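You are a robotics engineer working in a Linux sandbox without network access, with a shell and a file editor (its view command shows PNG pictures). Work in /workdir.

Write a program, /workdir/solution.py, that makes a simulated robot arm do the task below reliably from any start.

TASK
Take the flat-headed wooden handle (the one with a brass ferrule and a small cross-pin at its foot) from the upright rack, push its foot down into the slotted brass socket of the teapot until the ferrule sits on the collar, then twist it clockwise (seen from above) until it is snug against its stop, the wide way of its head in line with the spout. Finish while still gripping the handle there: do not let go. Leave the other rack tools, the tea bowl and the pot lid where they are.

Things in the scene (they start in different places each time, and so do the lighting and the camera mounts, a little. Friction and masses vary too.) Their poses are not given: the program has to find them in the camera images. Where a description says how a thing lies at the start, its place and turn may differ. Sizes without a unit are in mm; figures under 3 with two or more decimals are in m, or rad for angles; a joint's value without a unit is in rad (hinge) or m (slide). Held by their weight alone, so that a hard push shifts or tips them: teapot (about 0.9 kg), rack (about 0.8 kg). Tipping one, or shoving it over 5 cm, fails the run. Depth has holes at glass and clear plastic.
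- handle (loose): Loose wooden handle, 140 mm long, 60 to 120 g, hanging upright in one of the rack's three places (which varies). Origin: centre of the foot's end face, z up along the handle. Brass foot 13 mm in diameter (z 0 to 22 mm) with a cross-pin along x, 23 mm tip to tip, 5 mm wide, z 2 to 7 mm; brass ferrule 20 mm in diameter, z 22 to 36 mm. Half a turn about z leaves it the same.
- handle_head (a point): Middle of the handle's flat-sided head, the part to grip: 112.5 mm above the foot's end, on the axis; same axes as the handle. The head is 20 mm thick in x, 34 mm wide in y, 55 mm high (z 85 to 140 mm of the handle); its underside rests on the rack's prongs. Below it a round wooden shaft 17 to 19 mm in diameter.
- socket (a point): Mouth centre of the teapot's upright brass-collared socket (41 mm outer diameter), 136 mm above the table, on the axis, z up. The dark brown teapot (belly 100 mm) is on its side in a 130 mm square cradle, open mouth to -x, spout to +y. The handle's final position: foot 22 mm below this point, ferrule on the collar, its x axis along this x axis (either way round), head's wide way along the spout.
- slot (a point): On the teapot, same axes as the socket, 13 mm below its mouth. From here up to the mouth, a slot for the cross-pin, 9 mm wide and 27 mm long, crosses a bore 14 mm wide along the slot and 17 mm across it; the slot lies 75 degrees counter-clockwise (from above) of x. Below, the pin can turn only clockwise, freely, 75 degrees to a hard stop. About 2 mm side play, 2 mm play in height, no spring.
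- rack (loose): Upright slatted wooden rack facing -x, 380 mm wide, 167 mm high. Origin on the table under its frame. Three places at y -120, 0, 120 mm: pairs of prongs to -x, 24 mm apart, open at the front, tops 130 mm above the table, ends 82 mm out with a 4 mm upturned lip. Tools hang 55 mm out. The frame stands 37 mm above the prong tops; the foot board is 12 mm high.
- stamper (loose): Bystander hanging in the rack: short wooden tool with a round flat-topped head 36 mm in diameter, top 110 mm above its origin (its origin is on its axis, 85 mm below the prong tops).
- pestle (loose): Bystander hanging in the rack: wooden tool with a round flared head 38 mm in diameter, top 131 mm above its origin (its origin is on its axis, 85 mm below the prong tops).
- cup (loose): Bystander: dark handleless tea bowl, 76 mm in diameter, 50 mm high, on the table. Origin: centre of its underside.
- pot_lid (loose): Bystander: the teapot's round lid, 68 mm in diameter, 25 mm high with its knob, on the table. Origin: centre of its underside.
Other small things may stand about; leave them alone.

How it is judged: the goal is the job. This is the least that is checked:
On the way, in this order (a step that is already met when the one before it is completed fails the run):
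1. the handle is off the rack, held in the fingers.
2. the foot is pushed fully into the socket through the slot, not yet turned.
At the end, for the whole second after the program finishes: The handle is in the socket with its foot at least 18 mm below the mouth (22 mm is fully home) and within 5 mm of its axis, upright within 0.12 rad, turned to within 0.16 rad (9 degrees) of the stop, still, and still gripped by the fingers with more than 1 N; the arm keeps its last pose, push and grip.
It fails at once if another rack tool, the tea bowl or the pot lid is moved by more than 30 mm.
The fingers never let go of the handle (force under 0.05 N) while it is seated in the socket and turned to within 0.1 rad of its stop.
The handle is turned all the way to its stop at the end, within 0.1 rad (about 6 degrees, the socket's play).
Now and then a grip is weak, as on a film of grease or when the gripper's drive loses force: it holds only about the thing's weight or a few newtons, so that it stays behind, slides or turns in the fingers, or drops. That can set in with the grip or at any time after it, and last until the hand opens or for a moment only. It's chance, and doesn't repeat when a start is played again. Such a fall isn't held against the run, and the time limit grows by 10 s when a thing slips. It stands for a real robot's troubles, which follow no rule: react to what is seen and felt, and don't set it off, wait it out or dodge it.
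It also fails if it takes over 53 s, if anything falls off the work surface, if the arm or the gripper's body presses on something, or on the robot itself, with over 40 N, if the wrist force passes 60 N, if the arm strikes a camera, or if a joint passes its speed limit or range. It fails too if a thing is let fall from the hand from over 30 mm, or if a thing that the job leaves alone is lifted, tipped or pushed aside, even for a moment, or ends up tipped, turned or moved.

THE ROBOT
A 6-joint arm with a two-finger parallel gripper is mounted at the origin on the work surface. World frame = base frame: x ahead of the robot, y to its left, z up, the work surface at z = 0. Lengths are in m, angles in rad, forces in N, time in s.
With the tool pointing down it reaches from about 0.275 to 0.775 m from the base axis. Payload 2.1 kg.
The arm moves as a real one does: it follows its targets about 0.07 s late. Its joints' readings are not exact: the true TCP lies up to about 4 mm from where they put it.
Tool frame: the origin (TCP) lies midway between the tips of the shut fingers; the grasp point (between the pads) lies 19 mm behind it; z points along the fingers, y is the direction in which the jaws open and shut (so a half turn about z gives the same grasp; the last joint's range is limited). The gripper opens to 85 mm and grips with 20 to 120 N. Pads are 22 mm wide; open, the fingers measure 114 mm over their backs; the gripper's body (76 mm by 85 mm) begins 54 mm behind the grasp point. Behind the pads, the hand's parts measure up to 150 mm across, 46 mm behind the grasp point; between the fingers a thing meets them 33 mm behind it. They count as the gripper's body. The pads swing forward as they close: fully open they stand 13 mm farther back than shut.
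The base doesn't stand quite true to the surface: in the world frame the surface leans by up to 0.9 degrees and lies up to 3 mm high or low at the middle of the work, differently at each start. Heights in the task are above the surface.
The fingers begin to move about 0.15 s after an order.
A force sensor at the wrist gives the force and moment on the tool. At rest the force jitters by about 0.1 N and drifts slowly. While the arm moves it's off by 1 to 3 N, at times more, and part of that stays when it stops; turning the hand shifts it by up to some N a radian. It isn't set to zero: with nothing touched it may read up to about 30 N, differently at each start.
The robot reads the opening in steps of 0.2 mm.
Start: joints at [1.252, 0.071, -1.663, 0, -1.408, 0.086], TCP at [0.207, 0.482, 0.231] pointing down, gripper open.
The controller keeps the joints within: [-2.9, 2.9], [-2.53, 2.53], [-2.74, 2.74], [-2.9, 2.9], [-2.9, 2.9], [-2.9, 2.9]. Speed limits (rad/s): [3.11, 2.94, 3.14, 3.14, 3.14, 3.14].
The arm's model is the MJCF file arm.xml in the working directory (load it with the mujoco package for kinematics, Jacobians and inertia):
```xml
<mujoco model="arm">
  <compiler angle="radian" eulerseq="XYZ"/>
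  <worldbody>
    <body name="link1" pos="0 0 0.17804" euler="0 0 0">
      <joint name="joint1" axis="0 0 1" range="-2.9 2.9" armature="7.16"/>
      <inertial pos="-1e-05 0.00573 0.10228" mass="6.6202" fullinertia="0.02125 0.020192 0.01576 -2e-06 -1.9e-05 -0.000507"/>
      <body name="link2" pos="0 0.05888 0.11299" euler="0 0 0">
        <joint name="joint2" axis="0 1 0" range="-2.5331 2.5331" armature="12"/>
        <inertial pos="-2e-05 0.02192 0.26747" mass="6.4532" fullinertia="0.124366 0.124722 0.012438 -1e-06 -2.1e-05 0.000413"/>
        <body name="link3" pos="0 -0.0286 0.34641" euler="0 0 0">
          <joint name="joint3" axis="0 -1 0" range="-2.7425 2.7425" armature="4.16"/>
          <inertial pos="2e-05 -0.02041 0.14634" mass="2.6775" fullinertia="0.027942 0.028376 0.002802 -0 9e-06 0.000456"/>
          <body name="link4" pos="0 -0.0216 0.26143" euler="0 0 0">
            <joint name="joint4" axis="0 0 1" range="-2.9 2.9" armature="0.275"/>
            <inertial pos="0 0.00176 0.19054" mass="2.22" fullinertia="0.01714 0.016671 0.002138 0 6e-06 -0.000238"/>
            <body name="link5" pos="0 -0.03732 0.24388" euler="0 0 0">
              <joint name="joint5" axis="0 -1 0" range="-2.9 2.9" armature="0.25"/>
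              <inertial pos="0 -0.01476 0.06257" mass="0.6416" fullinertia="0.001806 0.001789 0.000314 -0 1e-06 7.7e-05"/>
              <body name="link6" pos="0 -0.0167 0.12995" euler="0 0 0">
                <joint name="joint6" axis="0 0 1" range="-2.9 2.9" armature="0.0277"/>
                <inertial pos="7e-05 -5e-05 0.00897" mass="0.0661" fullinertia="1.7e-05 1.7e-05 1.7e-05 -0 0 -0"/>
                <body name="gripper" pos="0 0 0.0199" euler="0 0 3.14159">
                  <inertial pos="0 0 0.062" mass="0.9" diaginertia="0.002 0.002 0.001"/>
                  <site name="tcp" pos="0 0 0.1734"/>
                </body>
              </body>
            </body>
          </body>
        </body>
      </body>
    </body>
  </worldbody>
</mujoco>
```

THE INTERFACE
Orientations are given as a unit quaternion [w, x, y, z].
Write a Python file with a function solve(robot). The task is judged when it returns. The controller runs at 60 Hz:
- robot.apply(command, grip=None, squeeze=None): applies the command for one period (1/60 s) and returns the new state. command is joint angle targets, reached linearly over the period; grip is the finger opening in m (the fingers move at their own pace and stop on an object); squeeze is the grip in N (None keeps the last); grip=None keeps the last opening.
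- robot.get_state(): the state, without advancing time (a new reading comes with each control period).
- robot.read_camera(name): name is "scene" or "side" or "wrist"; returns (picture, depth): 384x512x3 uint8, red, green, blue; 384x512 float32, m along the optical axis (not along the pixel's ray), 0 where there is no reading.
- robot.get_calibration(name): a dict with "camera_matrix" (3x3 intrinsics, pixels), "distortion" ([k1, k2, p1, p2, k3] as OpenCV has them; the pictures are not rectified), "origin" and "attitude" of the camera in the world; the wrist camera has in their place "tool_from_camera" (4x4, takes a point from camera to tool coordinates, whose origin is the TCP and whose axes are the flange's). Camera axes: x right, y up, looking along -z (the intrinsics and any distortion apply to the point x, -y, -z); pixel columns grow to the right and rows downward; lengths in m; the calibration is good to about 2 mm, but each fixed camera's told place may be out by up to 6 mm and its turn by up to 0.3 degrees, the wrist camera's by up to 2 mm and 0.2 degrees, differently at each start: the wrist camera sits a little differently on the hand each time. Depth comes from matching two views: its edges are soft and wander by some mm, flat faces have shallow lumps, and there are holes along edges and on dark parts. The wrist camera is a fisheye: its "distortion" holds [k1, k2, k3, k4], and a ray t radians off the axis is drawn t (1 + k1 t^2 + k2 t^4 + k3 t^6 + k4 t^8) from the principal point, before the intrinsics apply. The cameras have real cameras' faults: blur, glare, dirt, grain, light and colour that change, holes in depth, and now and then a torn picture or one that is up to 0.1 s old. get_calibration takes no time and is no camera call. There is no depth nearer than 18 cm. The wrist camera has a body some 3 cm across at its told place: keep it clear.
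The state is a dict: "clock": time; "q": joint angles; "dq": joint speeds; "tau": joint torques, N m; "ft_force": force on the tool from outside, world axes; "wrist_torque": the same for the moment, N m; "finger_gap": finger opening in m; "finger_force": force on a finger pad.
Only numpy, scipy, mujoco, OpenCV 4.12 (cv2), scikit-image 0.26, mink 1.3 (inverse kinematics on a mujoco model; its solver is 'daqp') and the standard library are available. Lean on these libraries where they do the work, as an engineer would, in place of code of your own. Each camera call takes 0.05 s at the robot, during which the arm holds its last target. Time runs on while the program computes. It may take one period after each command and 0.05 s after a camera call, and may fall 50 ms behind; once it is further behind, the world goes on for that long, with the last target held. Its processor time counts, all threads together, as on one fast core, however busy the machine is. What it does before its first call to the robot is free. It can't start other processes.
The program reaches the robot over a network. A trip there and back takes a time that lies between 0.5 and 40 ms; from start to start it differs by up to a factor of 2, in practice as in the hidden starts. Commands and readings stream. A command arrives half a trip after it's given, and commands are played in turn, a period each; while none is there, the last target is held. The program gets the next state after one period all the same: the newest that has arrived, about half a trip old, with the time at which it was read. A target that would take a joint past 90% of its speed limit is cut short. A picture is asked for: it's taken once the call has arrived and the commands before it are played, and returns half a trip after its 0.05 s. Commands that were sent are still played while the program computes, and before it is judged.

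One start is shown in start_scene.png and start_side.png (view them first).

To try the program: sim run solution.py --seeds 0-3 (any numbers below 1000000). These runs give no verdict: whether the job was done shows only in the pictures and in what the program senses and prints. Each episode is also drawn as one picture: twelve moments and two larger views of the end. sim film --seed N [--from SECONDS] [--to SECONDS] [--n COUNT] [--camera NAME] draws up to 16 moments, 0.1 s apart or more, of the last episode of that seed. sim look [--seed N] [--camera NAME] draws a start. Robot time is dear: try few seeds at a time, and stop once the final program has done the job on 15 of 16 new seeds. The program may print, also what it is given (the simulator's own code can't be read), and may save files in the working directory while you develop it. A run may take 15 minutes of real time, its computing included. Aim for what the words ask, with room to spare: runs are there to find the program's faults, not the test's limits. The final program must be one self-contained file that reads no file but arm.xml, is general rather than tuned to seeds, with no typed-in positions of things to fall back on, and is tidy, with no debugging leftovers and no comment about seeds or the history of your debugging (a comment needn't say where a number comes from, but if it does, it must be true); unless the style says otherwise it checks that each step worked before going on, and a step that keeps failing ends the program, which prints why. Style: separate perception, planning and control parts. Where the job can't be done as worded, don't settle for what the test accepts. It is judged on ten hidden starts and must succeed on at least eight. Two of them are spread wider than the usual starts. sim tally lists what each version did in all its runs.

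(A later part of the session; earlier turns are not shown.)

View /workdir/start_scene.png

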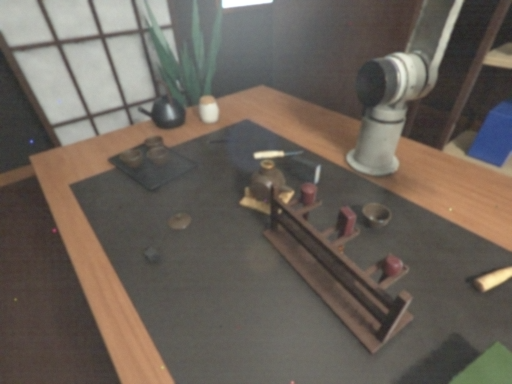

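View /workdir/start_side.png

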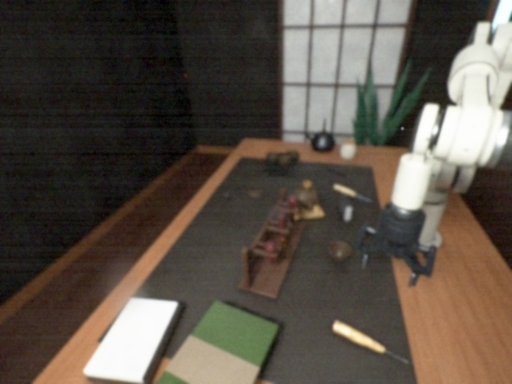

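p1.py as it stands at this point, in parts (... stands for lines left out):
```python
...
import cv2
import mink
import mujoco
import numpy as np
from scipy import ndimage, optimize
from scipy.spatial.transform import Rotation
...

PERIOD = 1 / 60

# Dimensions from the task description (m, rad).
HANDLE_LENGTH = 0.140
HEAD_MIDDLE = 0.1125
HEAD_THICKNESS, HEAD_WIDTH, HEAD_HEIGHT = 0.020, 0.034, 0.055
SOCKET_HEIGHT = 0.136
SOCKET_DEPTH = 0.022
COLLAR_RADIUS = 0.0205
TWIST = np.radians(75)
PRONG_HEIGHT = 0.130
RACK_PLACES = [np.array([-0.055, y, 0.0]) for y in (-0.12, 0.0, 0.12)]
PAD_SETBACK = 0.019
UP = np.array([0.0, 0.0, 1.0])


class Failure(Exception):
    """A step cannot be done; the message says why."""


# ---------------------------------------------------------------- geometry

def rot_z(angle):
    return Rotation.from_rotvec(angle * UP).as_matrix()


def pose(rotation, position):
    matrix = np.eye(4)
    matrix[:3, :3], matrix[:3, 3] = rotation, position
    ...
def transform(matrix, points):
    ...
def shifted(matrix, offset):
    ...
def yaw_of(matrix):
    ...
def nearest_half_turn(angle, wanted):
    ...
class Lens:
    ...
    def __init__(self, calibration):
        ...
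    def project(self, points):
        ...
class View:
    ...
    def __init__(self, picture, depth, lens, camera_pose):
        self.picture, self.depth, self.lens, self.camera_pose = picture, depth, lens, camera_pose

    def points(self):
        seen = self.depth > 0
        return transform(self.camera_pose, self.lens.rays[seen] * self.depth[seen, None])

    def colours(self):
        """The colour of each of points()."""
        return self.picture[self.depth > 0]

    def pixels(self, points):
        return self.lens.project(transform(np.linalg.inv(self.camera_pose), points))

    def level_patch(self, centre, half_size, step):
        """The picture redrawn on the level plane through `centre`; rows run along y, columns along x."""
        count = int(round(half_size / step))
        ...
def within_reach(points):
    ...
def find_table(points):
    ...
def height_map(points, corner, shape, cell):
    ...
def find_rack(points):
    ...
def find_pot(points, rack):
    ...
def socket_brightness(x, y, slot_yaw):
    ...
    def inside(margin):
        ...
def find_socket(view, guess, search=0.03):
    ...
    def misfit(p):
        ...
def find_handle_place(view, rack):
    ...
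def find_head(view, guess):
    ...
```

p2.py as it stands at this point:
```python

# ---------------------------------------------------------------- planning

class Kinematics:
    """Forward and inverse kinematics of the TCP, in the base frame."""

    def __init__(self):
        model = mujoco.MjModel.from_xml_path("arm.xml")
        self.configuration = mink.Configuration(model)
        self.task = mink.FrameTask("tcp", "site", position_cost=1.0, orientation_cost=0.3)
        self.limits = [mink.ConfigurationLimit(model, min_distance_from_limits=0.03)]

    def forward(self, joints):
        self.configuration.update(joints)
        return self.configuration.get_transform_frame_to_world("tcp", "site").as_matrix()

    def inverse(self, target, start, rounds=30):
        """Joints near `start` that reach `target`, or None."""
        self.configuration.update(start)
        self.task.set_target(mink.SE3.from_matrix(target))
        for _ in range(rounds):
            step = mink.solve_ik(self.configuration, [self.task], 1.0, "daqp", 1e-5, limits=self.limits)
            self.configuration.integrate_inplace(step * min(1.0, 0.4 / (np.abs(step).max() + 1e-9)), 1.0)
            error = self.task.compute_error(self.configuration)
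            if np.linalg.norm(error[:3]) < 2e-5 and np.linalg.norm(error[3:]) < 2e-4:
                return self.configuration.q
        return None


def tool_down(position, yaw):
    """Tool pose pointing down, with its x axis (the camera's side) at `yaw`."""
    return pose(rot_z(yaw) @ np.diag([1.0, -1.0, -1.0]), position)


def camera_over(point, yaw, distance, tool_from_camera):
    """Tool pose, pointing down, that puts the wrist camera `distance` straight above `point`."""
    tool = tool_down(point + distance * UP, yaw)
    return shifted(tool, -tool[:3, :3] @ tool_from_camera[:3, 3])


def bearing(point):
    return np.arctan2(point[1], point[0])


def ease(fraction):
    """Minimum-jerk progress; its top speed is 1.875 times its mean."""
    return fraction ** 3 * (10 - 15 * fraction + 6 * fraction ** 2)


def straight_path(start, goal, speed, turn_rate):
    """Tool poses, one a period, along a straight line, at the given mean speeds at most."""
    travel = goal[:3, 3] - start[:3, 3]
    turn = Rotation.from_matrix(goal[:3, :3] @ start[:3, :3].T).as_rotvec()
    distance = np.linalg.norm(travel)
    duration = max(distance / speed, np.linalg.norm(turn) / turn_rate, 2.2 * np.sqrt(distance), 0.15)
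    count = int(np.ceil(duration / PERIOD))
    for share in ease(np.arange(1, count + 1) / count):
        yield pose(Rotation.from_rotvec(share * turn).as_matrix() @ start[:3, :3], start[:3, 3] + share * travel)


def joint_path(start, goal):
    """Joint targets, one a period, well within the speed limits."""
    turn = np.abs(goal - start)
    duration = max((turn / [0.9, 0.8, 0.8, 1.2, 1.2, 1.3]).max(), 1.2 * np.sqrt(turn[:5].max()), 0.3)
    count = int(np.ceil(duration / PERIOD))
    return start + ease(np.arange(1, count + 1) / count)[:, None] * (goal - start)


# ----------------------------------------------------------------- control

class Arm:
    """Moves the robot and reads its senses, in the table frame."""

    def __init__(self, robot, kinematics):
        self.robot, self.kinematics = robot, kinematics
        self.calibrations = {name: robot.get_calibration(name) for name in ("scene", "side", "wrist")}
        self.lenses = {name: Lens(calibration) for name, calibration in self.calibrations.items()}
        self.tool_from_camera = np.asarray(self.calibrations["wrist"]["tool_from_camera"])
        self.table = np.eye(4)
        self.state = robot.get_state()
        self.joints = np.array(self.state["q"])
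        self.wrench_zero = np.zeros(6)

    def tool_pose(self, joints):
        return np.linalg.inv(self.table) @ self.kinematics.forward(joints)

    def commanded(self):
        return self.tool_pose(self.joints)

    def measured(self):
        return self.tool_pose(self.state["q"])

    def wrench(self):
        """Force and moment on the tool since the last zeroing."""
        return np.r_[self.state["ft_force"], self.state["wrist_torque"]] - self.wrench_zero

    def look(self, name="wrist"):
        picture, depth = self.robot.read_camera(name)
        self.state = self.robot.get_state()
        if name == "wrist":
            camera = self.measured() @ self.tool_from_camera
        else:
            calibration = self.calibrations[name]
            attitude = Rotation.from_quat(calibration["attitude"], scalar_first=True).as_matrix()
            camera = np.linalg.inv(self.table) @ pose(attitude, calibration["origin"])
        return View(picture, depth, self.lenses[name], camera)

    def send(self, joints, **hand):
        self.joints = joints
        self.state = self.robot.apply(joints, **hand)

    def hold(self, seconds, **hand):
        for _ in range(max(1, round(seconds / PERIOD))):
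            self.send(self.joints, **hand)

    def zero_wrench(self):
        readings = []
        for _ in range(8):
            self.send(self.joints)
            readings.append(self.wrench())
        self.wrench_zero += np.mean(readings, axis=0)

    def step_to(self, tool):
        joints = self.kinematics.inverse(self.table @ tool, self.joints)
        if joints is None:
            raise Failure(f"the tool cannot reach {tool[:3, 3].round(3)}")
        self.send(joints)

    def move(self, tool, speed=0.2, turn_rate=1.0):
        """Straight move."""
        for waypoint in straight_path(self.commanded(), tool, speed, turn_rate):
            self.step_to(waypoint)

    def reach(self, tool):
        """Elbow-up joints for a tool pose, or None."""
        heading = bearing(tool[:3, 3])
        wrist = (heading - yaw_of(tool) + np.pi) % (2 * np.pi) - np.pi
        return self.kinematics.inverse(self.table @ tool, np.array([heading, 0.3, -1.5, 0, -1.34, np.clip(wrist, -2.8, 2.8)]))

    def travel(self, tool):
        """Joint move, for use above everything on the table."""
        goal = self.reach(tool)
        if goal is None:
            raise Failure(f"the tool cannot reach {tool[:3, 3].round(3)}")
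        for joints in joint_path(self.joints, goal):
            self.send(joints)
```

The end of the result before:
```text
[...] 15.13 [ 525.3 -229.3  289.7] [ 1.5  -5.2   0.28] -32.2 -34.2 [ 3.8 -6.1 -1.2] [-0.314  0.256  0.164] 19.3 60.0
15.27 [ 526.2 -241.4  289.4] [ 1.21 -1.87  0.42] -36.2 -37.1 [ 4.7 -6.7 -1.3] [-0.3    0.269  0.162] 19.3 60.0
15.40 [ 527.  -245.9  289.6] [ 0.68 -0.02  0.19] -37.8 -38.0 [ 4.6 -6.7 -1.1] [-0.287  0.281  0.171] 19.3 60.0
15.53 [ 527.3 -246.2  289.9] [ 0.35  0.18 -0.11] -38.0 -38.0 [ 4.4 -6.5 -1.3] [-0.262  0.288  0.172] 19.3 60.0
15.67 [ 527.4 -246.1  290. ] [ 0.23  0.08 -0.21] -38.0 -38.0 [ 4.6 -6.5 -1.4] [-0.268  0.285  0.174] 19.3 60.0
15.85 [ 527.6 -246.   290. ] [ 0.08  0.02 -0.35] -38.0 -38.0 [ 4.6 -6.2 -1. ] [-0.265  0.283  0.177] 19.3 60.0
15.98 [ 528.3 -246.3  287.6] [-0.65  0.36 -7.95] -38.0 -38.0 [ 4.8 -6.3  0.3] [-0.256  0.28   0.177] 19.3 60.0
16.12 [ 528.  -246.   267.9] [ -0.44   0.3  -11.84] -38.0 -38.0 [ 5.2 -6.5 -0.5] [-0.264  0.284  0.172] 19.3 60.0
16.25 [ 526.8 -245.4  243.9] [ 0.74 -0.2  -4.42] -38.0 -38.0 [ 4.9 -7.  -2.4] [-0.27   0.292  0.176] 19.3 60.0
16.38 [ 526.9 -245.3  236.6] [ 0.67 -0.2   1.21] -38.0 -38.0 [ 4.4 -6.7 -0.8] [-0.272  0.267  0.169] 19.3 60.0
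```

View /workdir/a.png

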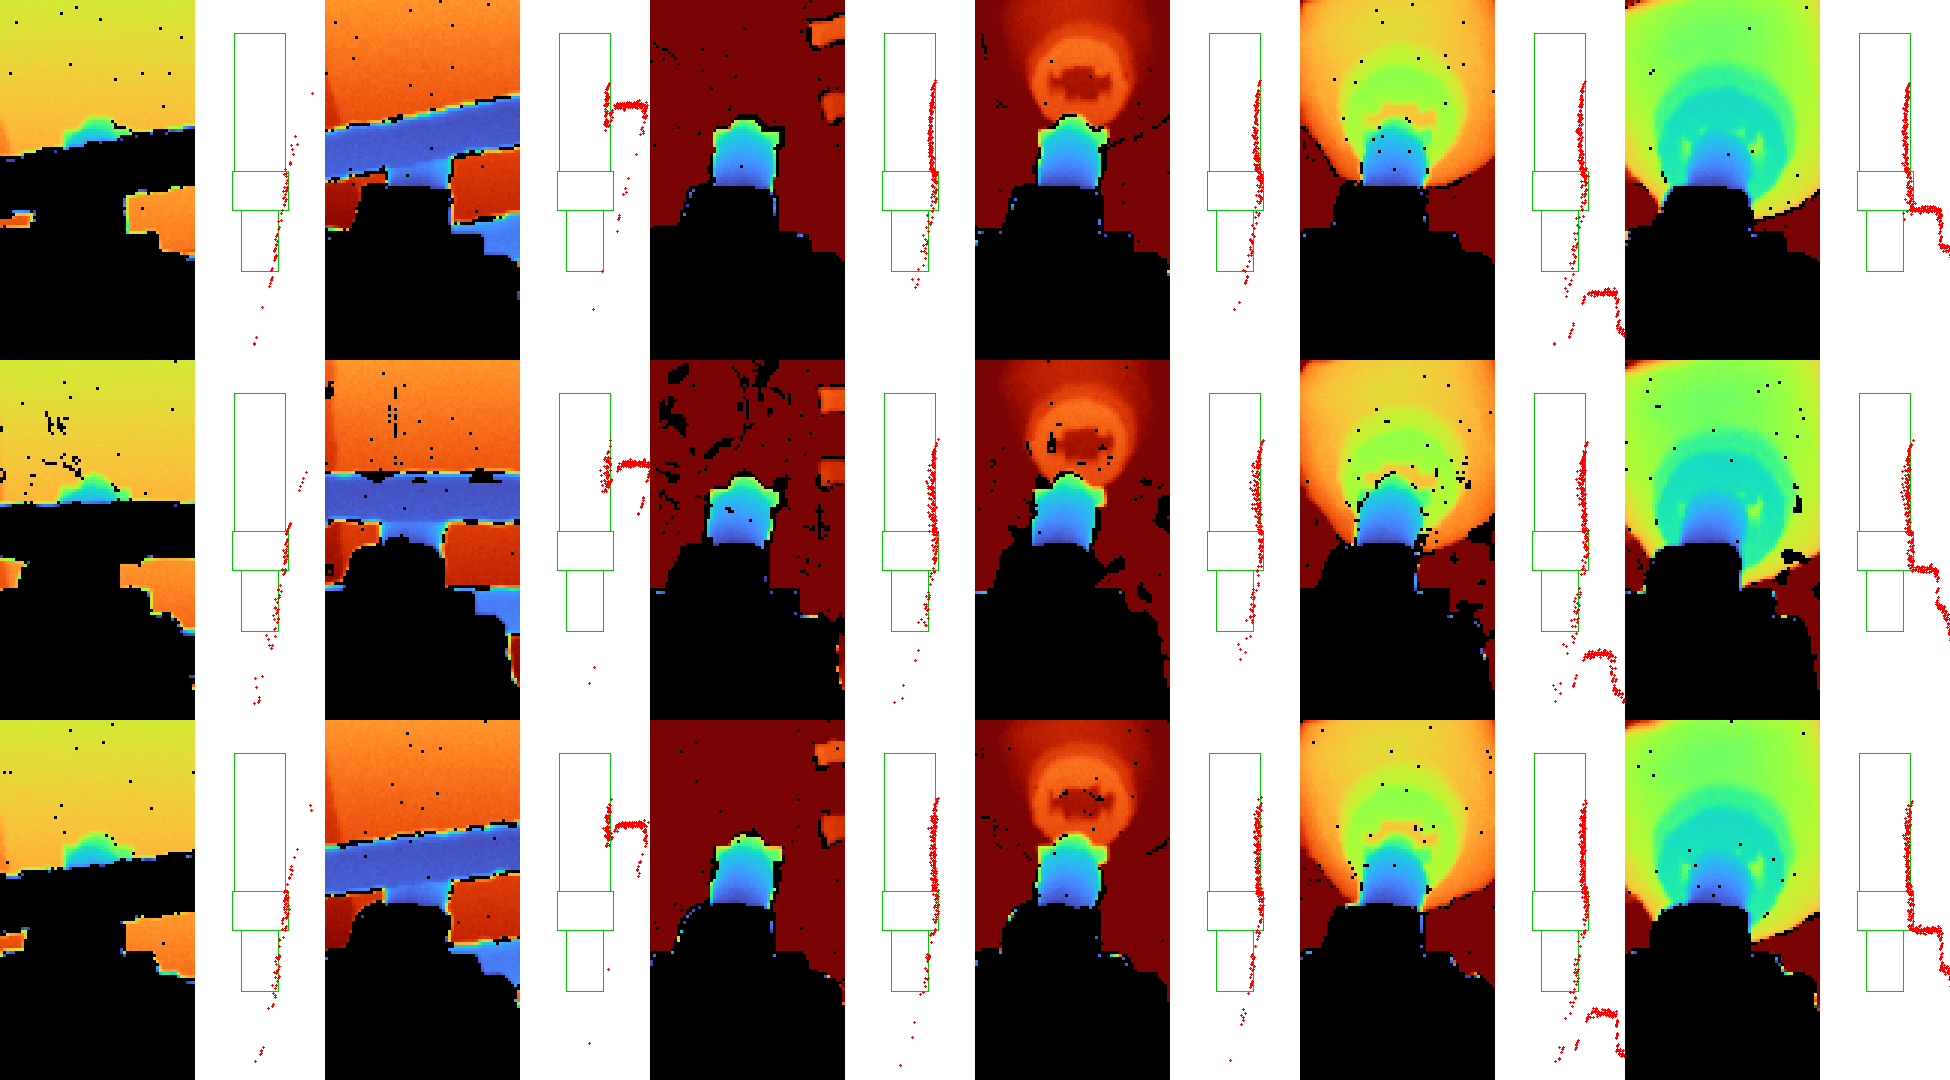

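```bash
cd /workdir; cat > p1b.py <<'E'

def refine_rack(points, rack):
    """The rack's pose, fitted to the tops of its rail and prongs."""
    tops = points[np.abs(points[:, 2] - PRONG_HEIGHT) < 0.004]
    prongs = np.array([place[1] + side * PRONG_OFFSET for place in RACK_PLACES for side in (-1, 1)])
    for tolerance in (0.016, 0.010, 0.009):
        out, along, _ = transform(np.linalg.inv(rack), tops).T
        beside = along - prongs[np.abs(along[:, None] - prongs).argmin(axis=1)]
        on_prong = (out > -0.08) & (out < -0.02) & (np.abs(beside) < tolerance)
        on_rail = (np.abs(out) < tolerance + 0.003) & (np.abs(along) < 0.165) & (np.abs(beside) > 0.012)
        if min(on_prong.sum(), on_rail.sum()) < 50:
            return None
        zero, one = np.zeros_like(out), np.ones_like(out)
        terms = np.r_[np.c_[zero, one, out][on_prong], np.c_[one, zero, -along][on_rail]]
        x, y, yaw = np.linalg.lstsq(terms, np.r_[beside[on_prong], out[on_rail]], rcond=None)[0]
        rack = rack @ pose(rot_z(yaw), [x, y, 0])
    return rack


def hold_pose(slide=0.0, pivot=0.0, offset=(0.0, 0.0)):
    """The handle in the tool frame, gripped by its flats (x along its head's wide way, origin at its foot).

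    `slide` is how far it has slid out of the fingers, `pivot` how far it has swung about the pads.
    """
    rotation = Rotation.from_rotvec([0, pivot, 0]).as_matrix() @ np.diag([1.0, -1.0, -1.0])
    return pose(rotation, np.array([*offset, -PAD_SETBACK]) - (HEAD_MIDDLE + slide) * rotation[:, 2])


def slide_of(hold):
    return np.linalg.norm(hold[:3, 3] + PAD_SETBACK * UP) - HEAD_MIDDLE


def find_hold(view, tool, foot_hidden=False):
    """How the handle sits in the fingers, as a hold_pose, or None if it is not made out."""
    view = View(view.picture, view.depth, view.lens, np.linalg.inv(tool) @ view.camera_pose)

    # Probes (distance from the axis, height) along the side that faces the camera, then past the foot's end.
    spans = [(HEAD_WIDTH / 2, 0.085, 0.097), (SHAFT_RADIUS, 0.026, 0.064)]
    if not foot_hidden:
        spans += [(FOOT_RADIUS, 0.001, 0.011), (FOOT_RADIUS, -0.016, -0.004)]
    probes = np.array([[radius, 0, z] for radius, low, high in spans for z in np.arange(low, high, 0.0015)])
    slides, pivots = np.arange(-0.008, 0.040, 0.001), np.radians(np.arange(-30, 30.1, 0.5))
    trials = np.array([transform(hold_pose(0, pivot), probes - slides[:, None, None] * UP) for pivot in pivots])
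    expected = -transform(np.linalg.inv(view.camera_pose), trials)[..., 2]
    column, row = np.moveaxis(np.round(view.pixels(trials)).astype(int), -1, 0)
    seen = view.depth[row.clip(0, 383), column.clip(0, 511)]
    misfit = np.minimum(np.abs(seen - expected) / np.where(probes[:, 2] > 0.02, 0.008, 0.02), 1)
    misfit = np.where(seen > 0, misfit, np.where(expected < NEAREST_DEPTH, 0, 0.7))
    misfit = np.where(probes[:, 2] < 0, (seen > 0) & (seen < expected + 0.005), misfit).mean(axis=2)
    best = np.unravel_index(misfit.argmin(), misfit.shape)
    pivot, slide = pivots[best[0]], slides[best[1]]
    if misfit[best] > 0.45:
        return None

    points = view.points()
    local = transform(np.linalg.inv(hold_pose(slide, pivot)), points)
    shaft = points[(local[:, 2] > 0.026) & (local[:, 2] < 0.064) & (np.hypot(local[:, 0], local[:, 1]) < 0.014)
                   & (local[:, 0] > 0.003)]
    if len(shaft) < 40:
        return None

    def off_surface(p):
        x, y, z = transform(np.linalg.inv(hold_pose(slide, p[0], p[1:])), shaft).T
        radius = np.interp(z, [0.033, 0.039, 0.064], [FERRULE_RADIUS, 0.0085, SHAFT_RADIUS])
        return np.r_[np.hypot(x, y) - radius, p[1]]

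    fit = optimize.least_squares(off_surface, [pivot, 0, 0], loss="soft_l1", f_scale=0.001, x_scale=[10, 1, 1])
    hold = hold_pose(slide, fit.x[0], fit.x[1:])
    print("hold", round(slide, 3), np.degrees([pivot, fit.x[0]]).round(1), (fit.x[1:] * 1e3).round(1), (hold[:2, 3] * 1e3).round(1), misfit[best].round(2), len(shaft))  # DEV
    return hold

E
cat > t1.py <<'E'
import pickle,sys,time,numpy as np
exec(open('p1.py').read()+open('p1b.py').read()+open('p2.py').read())
PRONG_OFFSET=.017;SHAFT_RADIUS=.009;FOOT_RADIUS=.0065;FERRULE_RADIUS=.01;NEAREST_DEPTH=.18
rows=[]
for f in sys.argv[1:]:
    L=pickle.load(open(f,'rb')); lens=Lens(L['cal']['wrist']); V=[View(p[1],p[2],lens,p[3]) for p in L['pics']]
    P=V[3].points(); r=find_rack(P); r=refine_rack(P,r); print(r[:2,3],np.degrees(yaw_of(r)))
    r2=refine_rack(V[7].points(),r);print(r2[:2,3],np.degrees(yaw_of(r2)))
    i=find_handle_place(V[3],r)
    for k in(7,8):
        h=find_head(V[k],transform(r,RACK_PLACES[i])+.185*UP); print(transform(np.linalg.inv(refine_rack(V[k].points(),r)),h[:3,3])-RACK_PLACES[i])
    Q=transform(np.linalg.inv(r2),V[7].points())-RACK_PLACES[i]*[0,1,0];Q=Q[(abs(Q[:,1])<.08)&(abs(Q[:,0]+.04)<.08)]
    img=np.zeros((640,640,3),np.uint8);col=cv2.applyColorMap(np.clip((Q[:,2]-.11)/.08*255,0,255).astype(np.uint8)[:,None],cv2.COLORMAP_TURBO)[:,0]
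    for j in np.argsort(Q[:,2]): cv2.circle(img,(int((Q[j,0]+.12)*4e3),int(320-Q[j,1]*4e3)),2,col[j].tolist(),-1)
    for y in(-.022,-.012,.012,.022): cv2.line(img,(0,int(320-y*4e3)),(640,int(320-y*4e3)),(255,255,255))
    cv2.line(img,(480,0),(480,640),(255,255,255));cv2.line(img,(260,0),(260,640),(255,255,255))
    rows.append(img)
    for k in range(-5,0):
        t=time.process_time(); h=find_hold(V[k],L['pics'][k][5],k>-3); 
        if h is None: print(None)
    print(time.process_time()-t)
cv2.imwrite('a.png',np.hstack(rows))
E
python t1.py data/run_*
```

View /workdir/a.png

```text
[0.60508948 0.23391723] 0.9404425498814787
[0.60516427 0.23269609] 0.9418092400295742
tops [0.1847 0.1758 0.1545]
head [0.5543 0.1124 0.1844] 168.2 [0.0176 0.0313]
[0.00213116 0.00056376 0.15688658]
head [0.5543 0.1127 0.1844] 170.0 [0.0178 0.0313]
[0.00221127 0.00087928 0.15694162]
hold -0.003 [-0.5 -1.1] [0.4 0. ] [-1.7  0. ] 0.12 286
hold -0.003 [-0.5 -0.8] [0.1 0.1] [-1.4  0.1] 0.13 279
hold -0.003 [-0.5 -0.6] [-0.3  0.1] [-1.5  0.1] 0.13 285
hold -0.007 [-1.  -2.4] [ 1.5 -0.1] [-3.  -0.1] 0.11 274
hold -0.007 [-0.5 -2.2] [ 1.7 -0.1] [-2.2 -0.1] 0.11 269
0.30355342299999943
[0.50333558 0.19059326] 3.5791563376250495
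[0.50189771 0.1882448 ] 3.598103172967406
tops [0.1546 0.1851 0.1756]
head [0.4482 0.1841 0.1845] -176.0 [0.0173 0.0321]
[ 0.00113869 -0.00077721  0.15698444]
head [0.4484 0.1838 0.1845] -176.2 [0.0174 0.0324]
[ 0.00141622 -0.00093417  0.15703016]
hold -0.003 [-0.5 -0.5] [ 0.4 -1.8] [-0.6 -1.8] 0.12 278
hold -0.002 [0.  0.2] [-0.4 -1.6] [-0.  -1.6] 0.1 286
hold -0.005 [ 0.  -1.2] [ 1.2 -1.4] [-1.1 -1.4] 0.13 276
hold -0.003 [-0.5 -0.9] [ 0.7 -1.6] [-0.9 -1.6] 0.12 300
hold -0.003 [ 0.  -0.2] [ 0.2 -1.5] [-0.1 -1.5] 0.12 300
0.28591170600000027
[0.53124691 0.0939409 ] -4.08811867376849
[0.53228178 0.09411041] -4.298847818672172
tops [0.155  0.1758 0.1851]
head [0.487  0.2171 0.1851] 169.1 [0.0171 0.0309]
[ 0.00067103 -0.00074923  0.1576111 ]
head [0.4872 0.2171 0.1851] 168.4 [0.0168 0.0314]
[ 0.00096077 -0.00048309  0.1576253 ]
hold -0.003 [ 0.  -0.7] [ 0.7 -0.6] [-0.6 -0.6] 0.1 279
hold -0.002 [ 0.  -0.1] [-0.3 -0.3] [-0.4 -0.3] 0.08 288
hold -0.002 [ 0.  -0.2] [-0.1 -0.6] [-0.4 -0.6] 0.1 291
hold -0.003 [ 0.  -0.9] [ 0.6 -0.3] [-1.  -0.3] 0.12 277
hold -0.001 [ 0.  -0.3] [ 0.3 -0.3] [-0.4 -0.3] 0.1 302
0.28592678700000107
```

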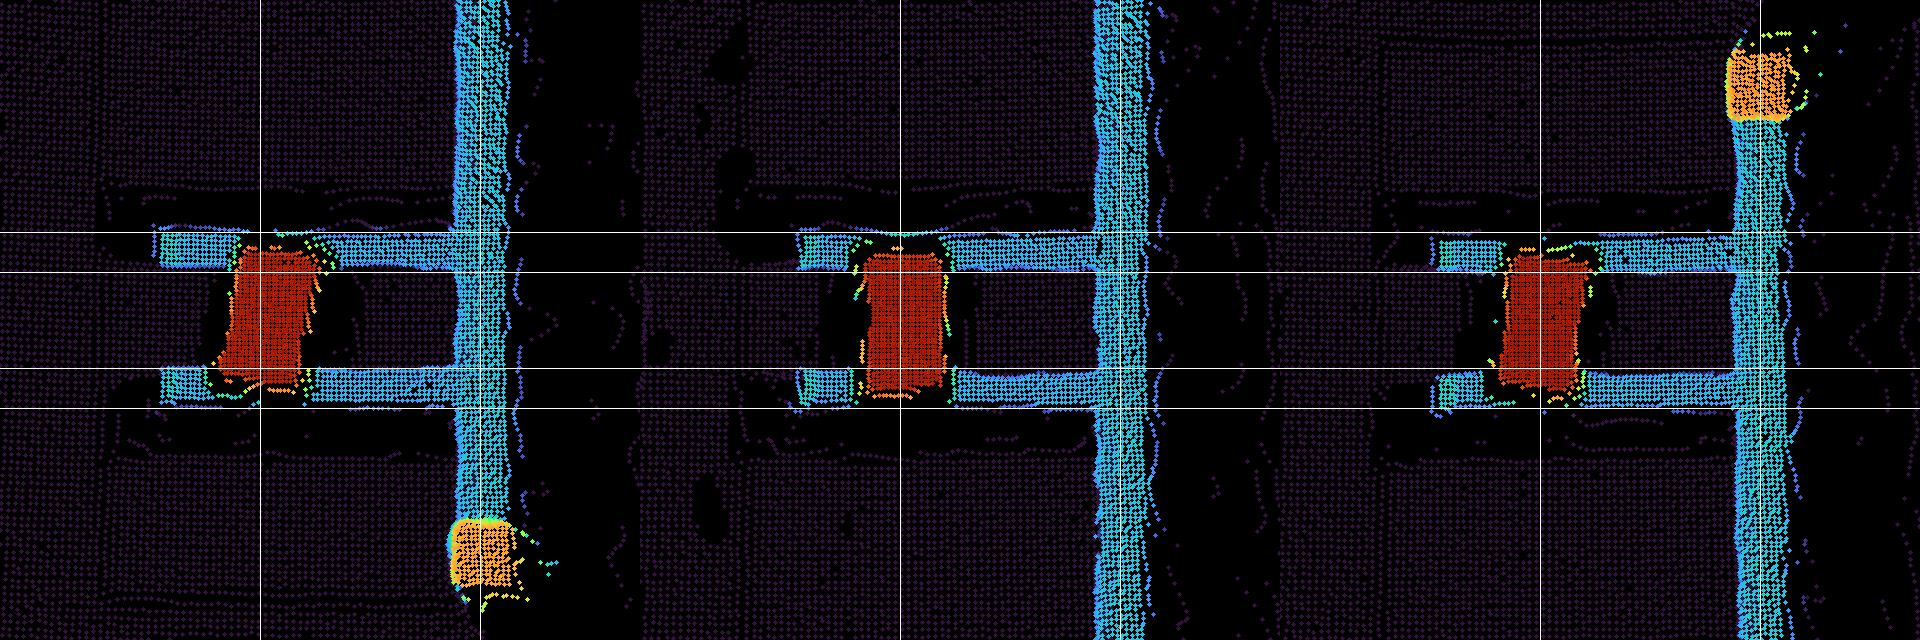

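```bash
cd /workdir; python - <<'E'
s=open('p1.py').read()
s=s.replace('''PAD_SETBACK = 0.019
''','''PAD_SETBACK = 0.019
PALM_CLEARANCE = 0.0055
NEAREST_DEPTH = 0.18
''').replace('''SOCKET_HEIGHT = 0.136
''','''SHAFT_RADIUS, FERRULE_RADIUS, FOOT_RADIUS = 0.009, 0.010, 0.0065
SOCKET_HEIGHT = 0.136
''').replace('''UP = np.array([0.0, 0.0, 1.0])
''','''
PRONG_OFFSET = 0.017    # from a rack place to the middle of either prong
SENSOR_TO_TCP = 0.1734
CARRY_HEIGHT = 0.205    # of the handle's foot: above the rack and its tools
SQUEEZE = 80.0
UP = np.array([0.0, 0.0, 1.0])
''').replace('''

# ---------------------------------------------------------------- geometry''','''

class HandleLost(Exception):
    """The handle is no longer in the fingers."""


# ---------------------------------------------------------------- geometry''')
s=s.replace('''    def colours(self):
        """The colour of each of points()."""
        return self.picture[self.depth > 0]

''','')
open('p1.py','w').write(s)
s=open('p1b.py').read()
s=s.replace("pivots[best[0]], slides[best[1]]","pivots[best[0]], slides[best[1]] + 0.003    # depth eats into outlines, which shortens the handle")
s=s.replace("np.arange(-0.008, 0.040","np.arange(-0.011, 0.040").replace("radius, p[1]]","radius, 4 * p[1]]")
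open('p1b.py','w').write(s)
s=open('p2.py').read()
s=s.replace('''    def move(self, tool, speed=0.2, turn_rate=1.0):
        """Straight move."""
        for waypoint in straight_path(self.commanded(), tool, speed, turn_rate):
            self.step_to(waypoint)
''','''    def move(self, tool, speed=0.2, turn_rate=1.0, force_limit=25.0):
        """Straight move. Stops and returns False if the force changes by more than the limit."""
        before = self.wrench()[:3]
        for waypoint in straight_path(self.commanded(), tool, speed, turn_rate):
            self.step_to(waypoint)
            if np.linalg.norm(self.wrench()[:3] - before) > force_limit:
                self.send(np.array(self.state["q"]))
                return False
        return True

    def give_way(self, lever):
        """This period's sideways step that eases a side force, felt as a moment `lever` below the sensor."""
        moment = self.wrench()[3:]
        force = np.array([-moment[1], moment[0], 0.0]) / lever
        size = np.linalg.norm(force)
        return force / max(size, 1e-6) * np.clip(0.001 * (size - 1.2), 0, 0.004) * PERIOD

    def press_down(self, distance, speed, force, lever=np.inf):
        """Lower the tool until something pushes back with `force`. Returns whether something did."""
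        self.zero_wrench()
        tool = self.commanded()
        for _ in range(int(distance / (speed * PERIOD))):
            tool = shifted(tool, self.give_way(lever) - speed * PERIOD * UP)
            self.step_to(tool)
            if self.wrench()[2] > force:
                self.hold(0.15)
                return True
        return False

    def turn_about(self, point, angle, rate, torque, lever):
        """Turn clockwise (anticlockwise if `angle` is negative) about the upright through `point`.

        Stops when the torque against the turn passes `torque`, or when the grip gives.
        Returns the angle turned and whether the torque was met.
        """
        self.zero_wrench()
        start, drift, turned = self.commanded(), np.zeros(3), 0.0
        sign = np.sign(angle)
        while turned < abs(angle) and self.grip_is_firm():
            turned += PERIOD * min(rate, 0.1 + 2 * np.sqrt(turned), 0.1 + 2 * np.sqrt(abs(angle) - turned))
            drift = np.clip(drift + self.give_way(lever), -0.002, 0.002)
            turn = rot_z(-sign * turned)
            self.step_to(pose(turn, point + drift - turn @ point) @ start)
            if sign * self.wrench()[5] > torque:
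                return sign * turned, True
        return sign * turned, False

    def open_to(self, gap):
        for _ in range(60):
            self.hold(PERIOD, grip=gap)
            if abs(self.state["finger_gap"] - gap) < 0.003:
                break

    def close(self):
        """Shut the fingers and wait until they have stopped."""
        gaps = []
        while len(gaps) < 20 or (np.ptp(gaps[-8:]) > 0.0003 and len(gaps) < 90):
            self.hold(PERIOD, grip=0.0, squeeze=SQUEEZE)
            gaps.append(self.state["finger_gap"])

    def holds_something(self):
        return self.state["finger_gap"] > 0.008

    def grip_is_firm(self):
        """The pads lie on the head's flats and press as hard as they were told to."""
        return (abs(self.state["finger_gap"] - HEAD_THICKNESS) < 0.002
                and self.state["finger_force"] > 0.5 * SQUEEZE)
''')
open('p2.py','w').write(s)
E
cat > p3.py <<'E'

# --------------------------------------------------------------------- job

class Job:
    def __init__(self, arm):
        self.arm = arm
        self.rack = self.place = self.socket = None
        self.hold = hold_pose()

    def note(self, text):
        print(f"{self.arm.state['clock']:5.1f} s  {text}")

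    def observe(self, what, find, camera="wrist"):
        """The first thing that `find` makes of a few fresh pictures."""
        for _ in range(4):
            found = find(self.arm.look(camera))
            if found is not None:
                return found
        raise Failure(f"cannot make out {what}")

    def view_from_above(self, point, yaw, distance):
        self.arm.travel(camera_over(point, yaw, distance, self.arm.tool_from_camera))
        self.arm.hold(0.3)

    def survey(self):
        """Find the table, the rack, the handle's place in it, and the socket."""
        arm = self.arm
        arm.table = self.observe("the table", lambda view: find_table(view.points()), "scene")
        rack = self.observe("the rack", lambda view: find_rack(view.points()), "scene")
        pot = self.observe("the teapot", lambda view: find_pot(view.points(), rack), "scene")

        self.view_from_above(transform(rack, RACK_PLACES[1]), yaw_of(rack), 0.42)
        arm.table = arm.table @ self.observe("the table", lambda view: find_table(view.points()))
        self.rack = self.observe("the rack's prongs", lambda view: refine_rack(view.points(), rack))
        self.place = self.observe("the handle", lambda view: find_handle_place(view, self.rack))

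        self.view_from_above(pot, bearing(pot) + TWIST / 2, 0.26)
        self.socket = self.observe("the socket", lambda view: find_socket(view, pot))
        self.locate_socket()
        self.note(f"handle in rack place {self.place}, socket at {self.socket[:3, 3].round(3)}")

    def insertion_yaw(self):
        """Yaw of the head's wide way that lines the pin up with the slot and leaves the wrist room to twist."""
        return nearest_half_turn(yaw_of(self.socket) + np.pi / 2, bearing(self.socket[:3, 3]) + TWIST / 2)

    def locate_socket(self):
        """Measure the socket closely with the hand turned as it will be to insert, so that camera errors cancel."""
        mouth = self.socket[:3, 3]
        self.view_from_above(mouth, self.insertion_yaw(), 0.23)
        self.socket = self.observe("the socket", lambda view: find_socket(view, mouth, 0.01))

    def measure_hold(self, foot_hidden=False):
        """Update self.hold from the wrist camera."""
        def find(view):
            if not self.arm.holds_something():
                raise HandleLost
            return find_hold(view, self.arm.measured(), foot_hidden)

        self.hold = self.observe("the handle in the fingers", find)

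    def has_slipped(self):
        tilt = np.arccos(-self.hold[2, 2])
        return abs(slide_of(self.hold)) > 0.004 or tilt > 0.04 or not self.arm.grip_is_firm()

    def tool_for(self, foot, yaw):
        """Tool pose that stands the held handle upright with its foot at `foot`."""
        return pose(rot_z(yaw), foot) @ np.linalg.inv(self.hold)

    def take_from_rack(self):
        """Grip the head by its flats and draw the handle up out of the prongs; grip afresh if it slips."""
        arm = self.arm
        place = RACK_PLACES[self.place]
        top = transform(self.rack, place) + (PRONG_HEIGHT + HEAD_HEIGHT) * UP
        wrist = np.clip(self.insertion_yaw() - bearing(self.socket[:3, 3]), -1.1, 1.1)
        yaw = nearest_half_turn(yaw_of(self.rack) + np.pi / 2, bearing(top) + wrist)
        arm.hold(PERIOD, grip=0.05)
        for _ in range(3):
            arm.move(shifted(arm.commanded(), max(0, 0.235 - arm.commanded()[2, 3]) * UP))
            self.view_from_above(top, yaw, 0.22)
            head = self.observe("the handle's head", lambda view: find_head(view, top))
            self.rack = self.observe("the rack's prongs", lambda view: refine_rack(view.points(), self.rack))
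            grip_yaw = nearest_half_turn(yaw_of(head) + np.pi / 2, yaw)
            grasp = tool_down(head[:3, 3] - PAD_SETBACK * UP, grip_yaw)
            arm.move(shifted(grasp, 0.06 * UP))
            if not arm.move(grasp, 0.1, force_limit=10):
                self.note("the fingers met something on the way to the head")
                continue
            arm.hold(0.1)
            arm.close()
            if not arm.grip_is_firm():
                self.note("poor grip on the head")
                arm.open_to(0.05)
                continue

            off_centre = transform(np.linalg.inv(self.rack), head[:3, 3])[1] - place[1]
            hanging = shifted(grasp, -off_centre * self.rack[:3, 1])
            foot = transform(hanging, hold_pose()[:3, 3])
            arm.move(shifted(hanging, 0.008 * UP))
            if not arm.move(shifted(hanging, (CARRY_HEIGHT - foot[2]) * UP), 0.13):
                raise Failure("the handle is caught in the rack")
            self.measure_hold()
            if not self.has_slipped():
                self.note("handle lifted")
                return
            self.note("the handle slipped on lifting; hanging it back")
            arm.move(self.tool_for(foot + 0.012 * UP, grip_yaw), 0.1, force_limit=10)
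            arm.press_down(0.025, 0.02, 4.0)
            arm.open_to(0.05)
        raise Failure("cannot get a firm grip on the handle")

    def lever(self):
        return SENSOR_TO_TCP + self.hold[2, 3]

    def seat(self):
        """Push the foot through the slot until the ferrule sits on the collar."""
        arm = self.arm
        nudges = [(0, 0), (0, 0), (0.002, 0), (-0.002, 0), (0, 0.002), (0, -0.002)]
        arm.travel(self.tool_for([*self.socket[:2, 3], CARRY_HEIGHT], self.insertion_yaw()))
        for nudge in nudges:
            mouth, yaw = transform(self.socket, [*nudge, 0]), self.insertion_yaw()
            self.measure_hold()
            arm.move(self.tool_for(mouth + 0.028 * UP, yaw), force_limit=10)
            self.measure_hold()
            if not self.has_slipped():
                self.hold = hold_pose(offset=self.hold[:2, 3])
            arm.move(self.tool_for(mouth + 0.006 * UP, yaw), 0.04, force_limit=8)
            arm.hold(0.15)
            pressed = arm.press_down(0.05 + max(0, slide_of(self.hold)), 0.015, 6.0, self.lever())
            if not arm.holds_something():
                raise HandleLost
            if pressed and self.is_seated():
                self.note("handle seated")
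                return
            self.note("the foot did not go in")
            arm.move(shifted(arm.commanded(), 0.035 * UP), 0.06)
            arm.move(shifted(self.tool_for(mouth + 0.05 * UP, yaw), rot_z(yaw) @ [-0.04, 0, 0]))
            arm.hold(0.3)
            self.socket = self.observe("the socket", lambda view: find_socket(view, mouth, 0.012))
        raise Failure("the foot will not go into the socket")

    def foot_depth(self):
        return self.socket[2, 3] - (self.arm.measured() @ self.hold)[2, 3]

    def is_seated(self):
        """Whether the foot is home, allowing for the handle's having been pushed back into the fingers."""
        print("depth", self.foot_depth(), self.arm.wrench().round(2))  # DEV
        if self.foot_depth() < SOCKET_DEPTH - 0.006:
            return False
        if self.foot_depth() - slide_of(self.hold) - PALM_CLEARANCE < SOCKET_DEPTH / 2:
            self.measure_hold(foot_hidden=True)
        return self.foot_depth() > SOCKET_DEPTH / 2

    def grip_in_socket(self, yaw):
        """Let the seated handle stand, grip it afresh and press it home."""
        arm = self.arm
        arm.open_to(0.05)
        self.hold = hold_pose(offset=(0, np.clip(self.hold[1, 3], -0.002, 0.002)))
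        arm.move(self.tool_for(self.socket[:3, 3] - SOCKET_DEPTH * UP, yaw), 0.05, force_limit=10)
        arm.close()
        if not arm.holds_something():
            raise HandleLost
        arm.press_down(0.008, 0.01, 5.0, self.lever())

    def twist(self):
        """Turn the seated handle clockwise until it is snug against its stop."""
        arm = self.arm
        start = self.insertion_yaw()

        def turned():
            return (start - yaw_of(arm.commanded() @ self.hold) + np.pi) % (2 * np.pi) - np.pi

        def turn(angle, rate, torque):
            axis = (arm.commanded() @ self.hold)[:3, 3]
            return arm.turn_about(axis, angle, rate, torque, self.lever())[1]

        for _ in range(4):
            if self.has_slipped() or abs(self.foot_depth() - SOCKET_DEPTH) > 0.0035:
                self.note("the handle moved in the fingers; gripping it afresh")
                self.grip_in_socket(start - turned())
            if turn(TWIST - 0.22 - turned(), 0.8, 0.35):
                raise Failure(f"the handle jams after {np.degrees(turned()):.0f} degrees")
            arm.hold(0.15)
            snug = turn(0.45, 0.15, 0.12)
            arm.hold(0.3)
            print("twist", np.degrees(turned()), arm.wrench().round(2), self.foot_depth())  # DEV
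            if snug and arm.grip_is_firm():
                self.note(f"snug against the stop after {np.degrees(turned()):.0f} degrees")
                return
            raise Failure("todo")

    def run(self):
        self.survey()
        self.take_from_rack()
        self.seat()
        self.twist()


def solve(robot):
    kinematics = Kinematics()
    job = Job(Arm(robot, kinematics))
    try:
        job.run()
    except (Failure, HandleLost) as failure:
        job.note(f"giving up: {failure!r}")
        job.arm.hold(1); job.arm.look(); job.arm.look("scene")
E
cat > mk.sh <<'E'
cat p1.py p1b.py p2.py p3.py > dev.py; cat dev.py harness.py > r.py
E
sh mk.sh; mkdir -p old; mv data/run_* old; sim run r.py --seeds 3-10 | grep -v drawn
```

```text
seed 3: ran (28.71 s, 2.21 s of it while the program computed)
  peaks (forces smoothed over 0.04 s; joint_speed as a share of its limit): {'wrist_N': 17.53, 'joint_speed': 0.58}
  printed:
    tops [0.1542 0.1845 0.175 ]
    socket [ 0.4593 -0.2886  0.1343] 78.3 0.73
    socket [ 0.4596 -0.2888  0.1345] 78.2 0.68
      5.1 s  handle in rack place 1, socket at [ 0.46  -0.289  0.135]
    head [0.5948 0.1956 0.1837] -174.1 [0.0177 0.0313]
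    hold -0.005 [ 0.  -0.7] [ 0.4 -0.7] [-0.8 -0.7] 0.12 262
     10.5 s  the handle slipped on lifting; hanging it back
    head [0.5948 0.1964 0.1835] -173.3 [0.0177 0.0317]
    hold 0.001 [0.  0.7] [-0.9 -0.3] [ 0.5 -0.3] 0.11 277
     18.2 s  handle lifted
    hold 0.001 [0.  0.8] [-1.1 -0.3] [ 0.5 -0.3] 0.12 276
    hold 0.002 [ 0. -0.] [-0.1 -0.3] [-0.2 -0.3] 0.09 257
    depth 0.022561836701610022 [-2.220e+00  1.420e+00  1.161e+01  3.700e-01  4.800e-01  1.000e-02]
     23.2 s  handle seated
    twist 77.06550141501148 [-1.25 -2.63  0.03 -0.64  0.26  0.15] 0.022523032433579282
     27.2 s  snug against the stop after 77 degrees
    data/run_17456.94.pkl
seed 4: ran (21.19 s, 1.95 s of it while the program computed)
  peaks (forces smoothed over 0.04 s; joint_speed as a share of its limit): {'wrist_N': 11.76, 'joint_speed': 0.74}
  printed:
    tops [0.1756 0.1547 0.1849]
    socket [ 0.4653 -0.134   0.1351] 55.3 0.76
    socket [ 0.4658 -0.1346  0.1351] 55.4 0.71
      5.4 s  handle in rack place 2, socket at [ 0.466 -0.135  0.135]
    head [0.5719 0.2346 0.1846] -167.5 [0.0178 0.0314]
    hold 0.0 [-0.5 -0.3] [-0.3 -0.2] [-0.9 -0.2] 0.1 293
     10.7 s  handle lifted
    hold 0.0 [-0.5 -0.2] [-0.4 -0.3] [-0.7 -0.3] 0.17 284
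    hold 0.0 [-0.5  0.1] [-0.7 -0.1] [-0.5 -0.1] 0.12 301
    depth 0.022261882612602535 [-1.84  0.33 11.88  0.08  0.49  0.  ]
     16.0 s  handle seated
    twist 76.63578295422786 [-0.59 -1.5  -0.03 -0.39  0.23  0.16] 0.02221662851998253
     19.9 s  snug against the stop after 77 degrees
    data/run_17444.80.pkl
seed 5: ran (21.52 s, 1.8 s of it while the program computed)
  peaks (forces smoothed over 0.04 s; joint_speed as a share of its limit): {'wrist_N': 14.11, 'joint_speed': 0.75}
  printed:
    tops [0.1753 0.1846 0.1543]
    socket [ 0.5665 -0.1601  0.1344] 64.6 0.77
    socket [ 0.5664 -0.1617  0.1348] 65.1 0.69
      5.2 s  handle in rack place 1, socket at [ 0.566 -0.162  0.135]
    head [0.5783 0.1502 0.184 ] 178.8 [0.0169 0.0315]
    hold 0.001 [0.  0.1] [ 0.  -0.1] [ 0.1 -0.1] 0.08 280
     10.8 s  handle lifted
    hold 0.0 [0. 0.] [-0.  -0.3] [-0.  -0.3] 0.14 280
    hold 0.001 [0.  0.1] [-0.  -0.2] [ 0.1 -0.2] 0.1 274
    depth 0.022571728318042883 [-2.17e+00  4.80e-01  1.12e+01  1.10e-01  5.60e-01  1.00e-02]
     16.0 s  handle seated
    twist 78.78437466954898 [-1.78 -1.08  1.68 -0.27  0.47  0.15] 0.022536559317268792
     20.2 s  snug against the stop after 79 degrees
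    data/run_17444.64.pkl
seed 6: ran (19.42 s, 1.52 s of it while the program computed)
  peaks (forces smoothed over 0.04 s; joint_speed as a share of its limit): {'wrist_N': 11.69, 'joint_speed': 0.74}
  printed:
    tops [0.1549 0.1762 0.1852]
    socket [ 0.4851 -0.1884  0.1355] 68.8 0.72
    socket [ 0.4851 -0.1885  0.1357] 69.1 0.73
      5.0 s  handle in rack place 2, socket at [ 0.485 -0.189  0.136]
    head [0.468  0.2501 0.1849] -163.0 [0.0173 0.0317]
    hold 0.0 [-0.5 -0.5] [-0.1 -0.2] [-1.1 -0.2] 0.13 278
     10.3 s  handle lifted
    hold 0.0 [-0.5 -0.6] [ 0.  -0.2] [-1.2 -0.2] 0.14 278
    hold 0.0 [-0.5 -0.6] [-0.  -0.3] [-1.1 -0.3] 0.11 276
    depth 0.02216281161467576 [-2.03  0.62 12.45  0.17  0.5  -0.  ]
     15.3 s  handle seated
     17.0 s  giving up: Failure('the handle jams after 62 degrees')
    data/run_17443.32.pkl
seed 7: ran (20.72 s, 1.32 s of it while the program computed)
  peaks (forces smoothed over 0.04 s; joint_speed as a share of its limit): {'wrist_N': 12.19, 'joint_speed': 0.75}
  printed:
    tops [0.1543 0.1845 0.1752]
    socket [ 0.4185 -0.2149  0.1336] 61.7 0.77
    socket [ 0.4191 -0.2154  0.1337] 62.3 0.74
      5.1 s  handle in rack place 1, socket at [ 0.419 -0.215  0.134]
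    head [0.6015 0.1168 0.1841] -170.8 [0.0174 0.0309]
    hold 0.001 [ 0.  -0.1] [-0.  -0.4] [-0.3 -0.4] 0.09 245
     10.5 s  handle lifted
    hold 0.001 [0.  0.1] [-0.3 -0.4] [-0.1 -0.4] 0.11 245
    hold 0.001 [ 0.  -0.2] [ 0.1 -0.6] [-0.2 -0.6] 0.12 253
    depth 0.022204943567889088 [-1.760e+00  3.800e-01  1.207e+01  2.000e-01  4.800e-01  1.000e-02]
     15.5 s  handle seated
    twist 76.6357830563693 [-0.6  -1.99 -2.53 -0.67  0.15  0.16] 0.022155286197246327
     19.4 s  snug against the stop after 77 degrees
    data/run_17486.77.pkl
seed 8: ran (20.52 s, 1.76 s of it while the program computed)
  peaks (forces smoothed over 0.04 s; joint_speed as a share of its limit): {'wrist_N': 12.39, 'joint_speed': 0.71}
  printed:
    tops [0.1545 0.1849 0.1755]
    socket [ 0.4182 -0.2368  0.1335] 87.7 0.76
    socket [ 0.4184 -0.2366  0.1332] 87.8 0.66
      5.0 s  handle in rack place 1, socket at [ 0.418 -0.237  0.133]
    head [0.5641 0.183  0.1841] 154.3 [0.0169 0.0317]
    hold -0.002 [0.  0.1] [-0.2 -0.8] [ 0.1 -0.8] 0.12 300
     10.4 s  handle lifted
    hold -0.002 [0.  0.1] [-0.1 -0.5] [ 0.1 -0.5] 0.12 301
    hold -0.002 [0.  0.5] [-0.3 -0.7] [ 0.7 -0.7] 0.12 314
    depth 0.022202267756819216 [-1.63  1.23 12.27  0.36  0.44  0.  ]
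     15.3 s  handle seated
    twist 76.34930383726865 [ 1.27  0.72  0.32  0.24 -0.15  0.16] 0.02222401766540673
     19.2 s  snug against the stop after 76 degrees
    data/run_17488.03.pkl
seed 9: ran (20.85 s, 1.76 s of it while the program computed)
  peaks (forces smoothed over 0.04 s; joint_speed as a share of its limit): {'wrist_N': 14.51, 'joint_speed': 0.54}
  printed:
    tops [0.1846 0.1756 0.1546]
    socket [ 0.4245 -0.3218  0.1342] 87.9 0.81
    socket [ 0.4246 -0.3216  0.1343] 87.6 0.72
      5.2 s  handle in rack place 0, socket at [ 0.425 -0.322  0.134]
    head [0.6115 0.1261 0.1839] 172.1 [0.0178 0.0315]
    hold 0.0 [0.  0.1] [-0.3  0.3] [-0.1  0.3] 0.13 282
     10.5 s  handle lifted
    hold 0.001 [ 0.  -0.1] [-0.1  0.5] [-0.3  0.5] 0.11 280
    hold -0.001 [ 0.  -0.2] [0.  0.3] [-0.4  0.3] 0.08 286
    depth 0.022363988607499025 [-1.240e+00  1.910e+00  1.198e+01  5.100e-01  2.900e-01  1.000e-02]
     15.4 s  handle seated
    twist 78.21141649980974 [ 0.3   2.56  0.74  0.59 -0.07  0.15] 0.022383398030004095
     19.6 s  snug against the stop after 78 degrees
    data/run_17490.68.pkl
seed 10: ran (20.42 s, 1.48 s of it while the program computed)
  peaks (forces smoothed over 0.04 s; joint_speed as a share of its limit): {'wrist_N': 12.17, 'joint_speed': 0.75}
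  printed:
    tops [0.1538 0.1841 0.1746]
    socket [ 0.44   -0.2729  0.1345] 58.6 0.79
    socket [ 0.4414 -0.2728  0.1346] 58.5 0.69
      5.0 s  handle in rack place 1, socket at [ 0.441 -0.273  0.135]
    head [0.5865 0.1172 0.1834] -170.9 [0.0173 0.0316]
    hold -0.002 [ 0.  -0.3] [-0.1 -1.4] [-0.7 -1.4] 0.14 285
     10.6 s  handle lifted
    hold 0.001 [ 0.  -0.1] [-0.1 -1.2] [-0.2 -1.2] 0.11 281
    hold 0.0 [ 0.  -0.3] [-0.1 -0.9] [-0.7 -0.9] 0.13 280
    depth 0.02255152876629496 [-2.040e+00  7.200e-01  1.159e+01  2.600e-01  4.500e-01  1.000e-02]
     15.8 s  handle seated
    twist 71.0494441940231 [-0.43 -2.27 -1.05 -0.59  0.08  0.13] 0.022562378533037372
     19.1 s  snug against the stop after 71 degrees
    data/run_17498.02.pkl
8 run
```

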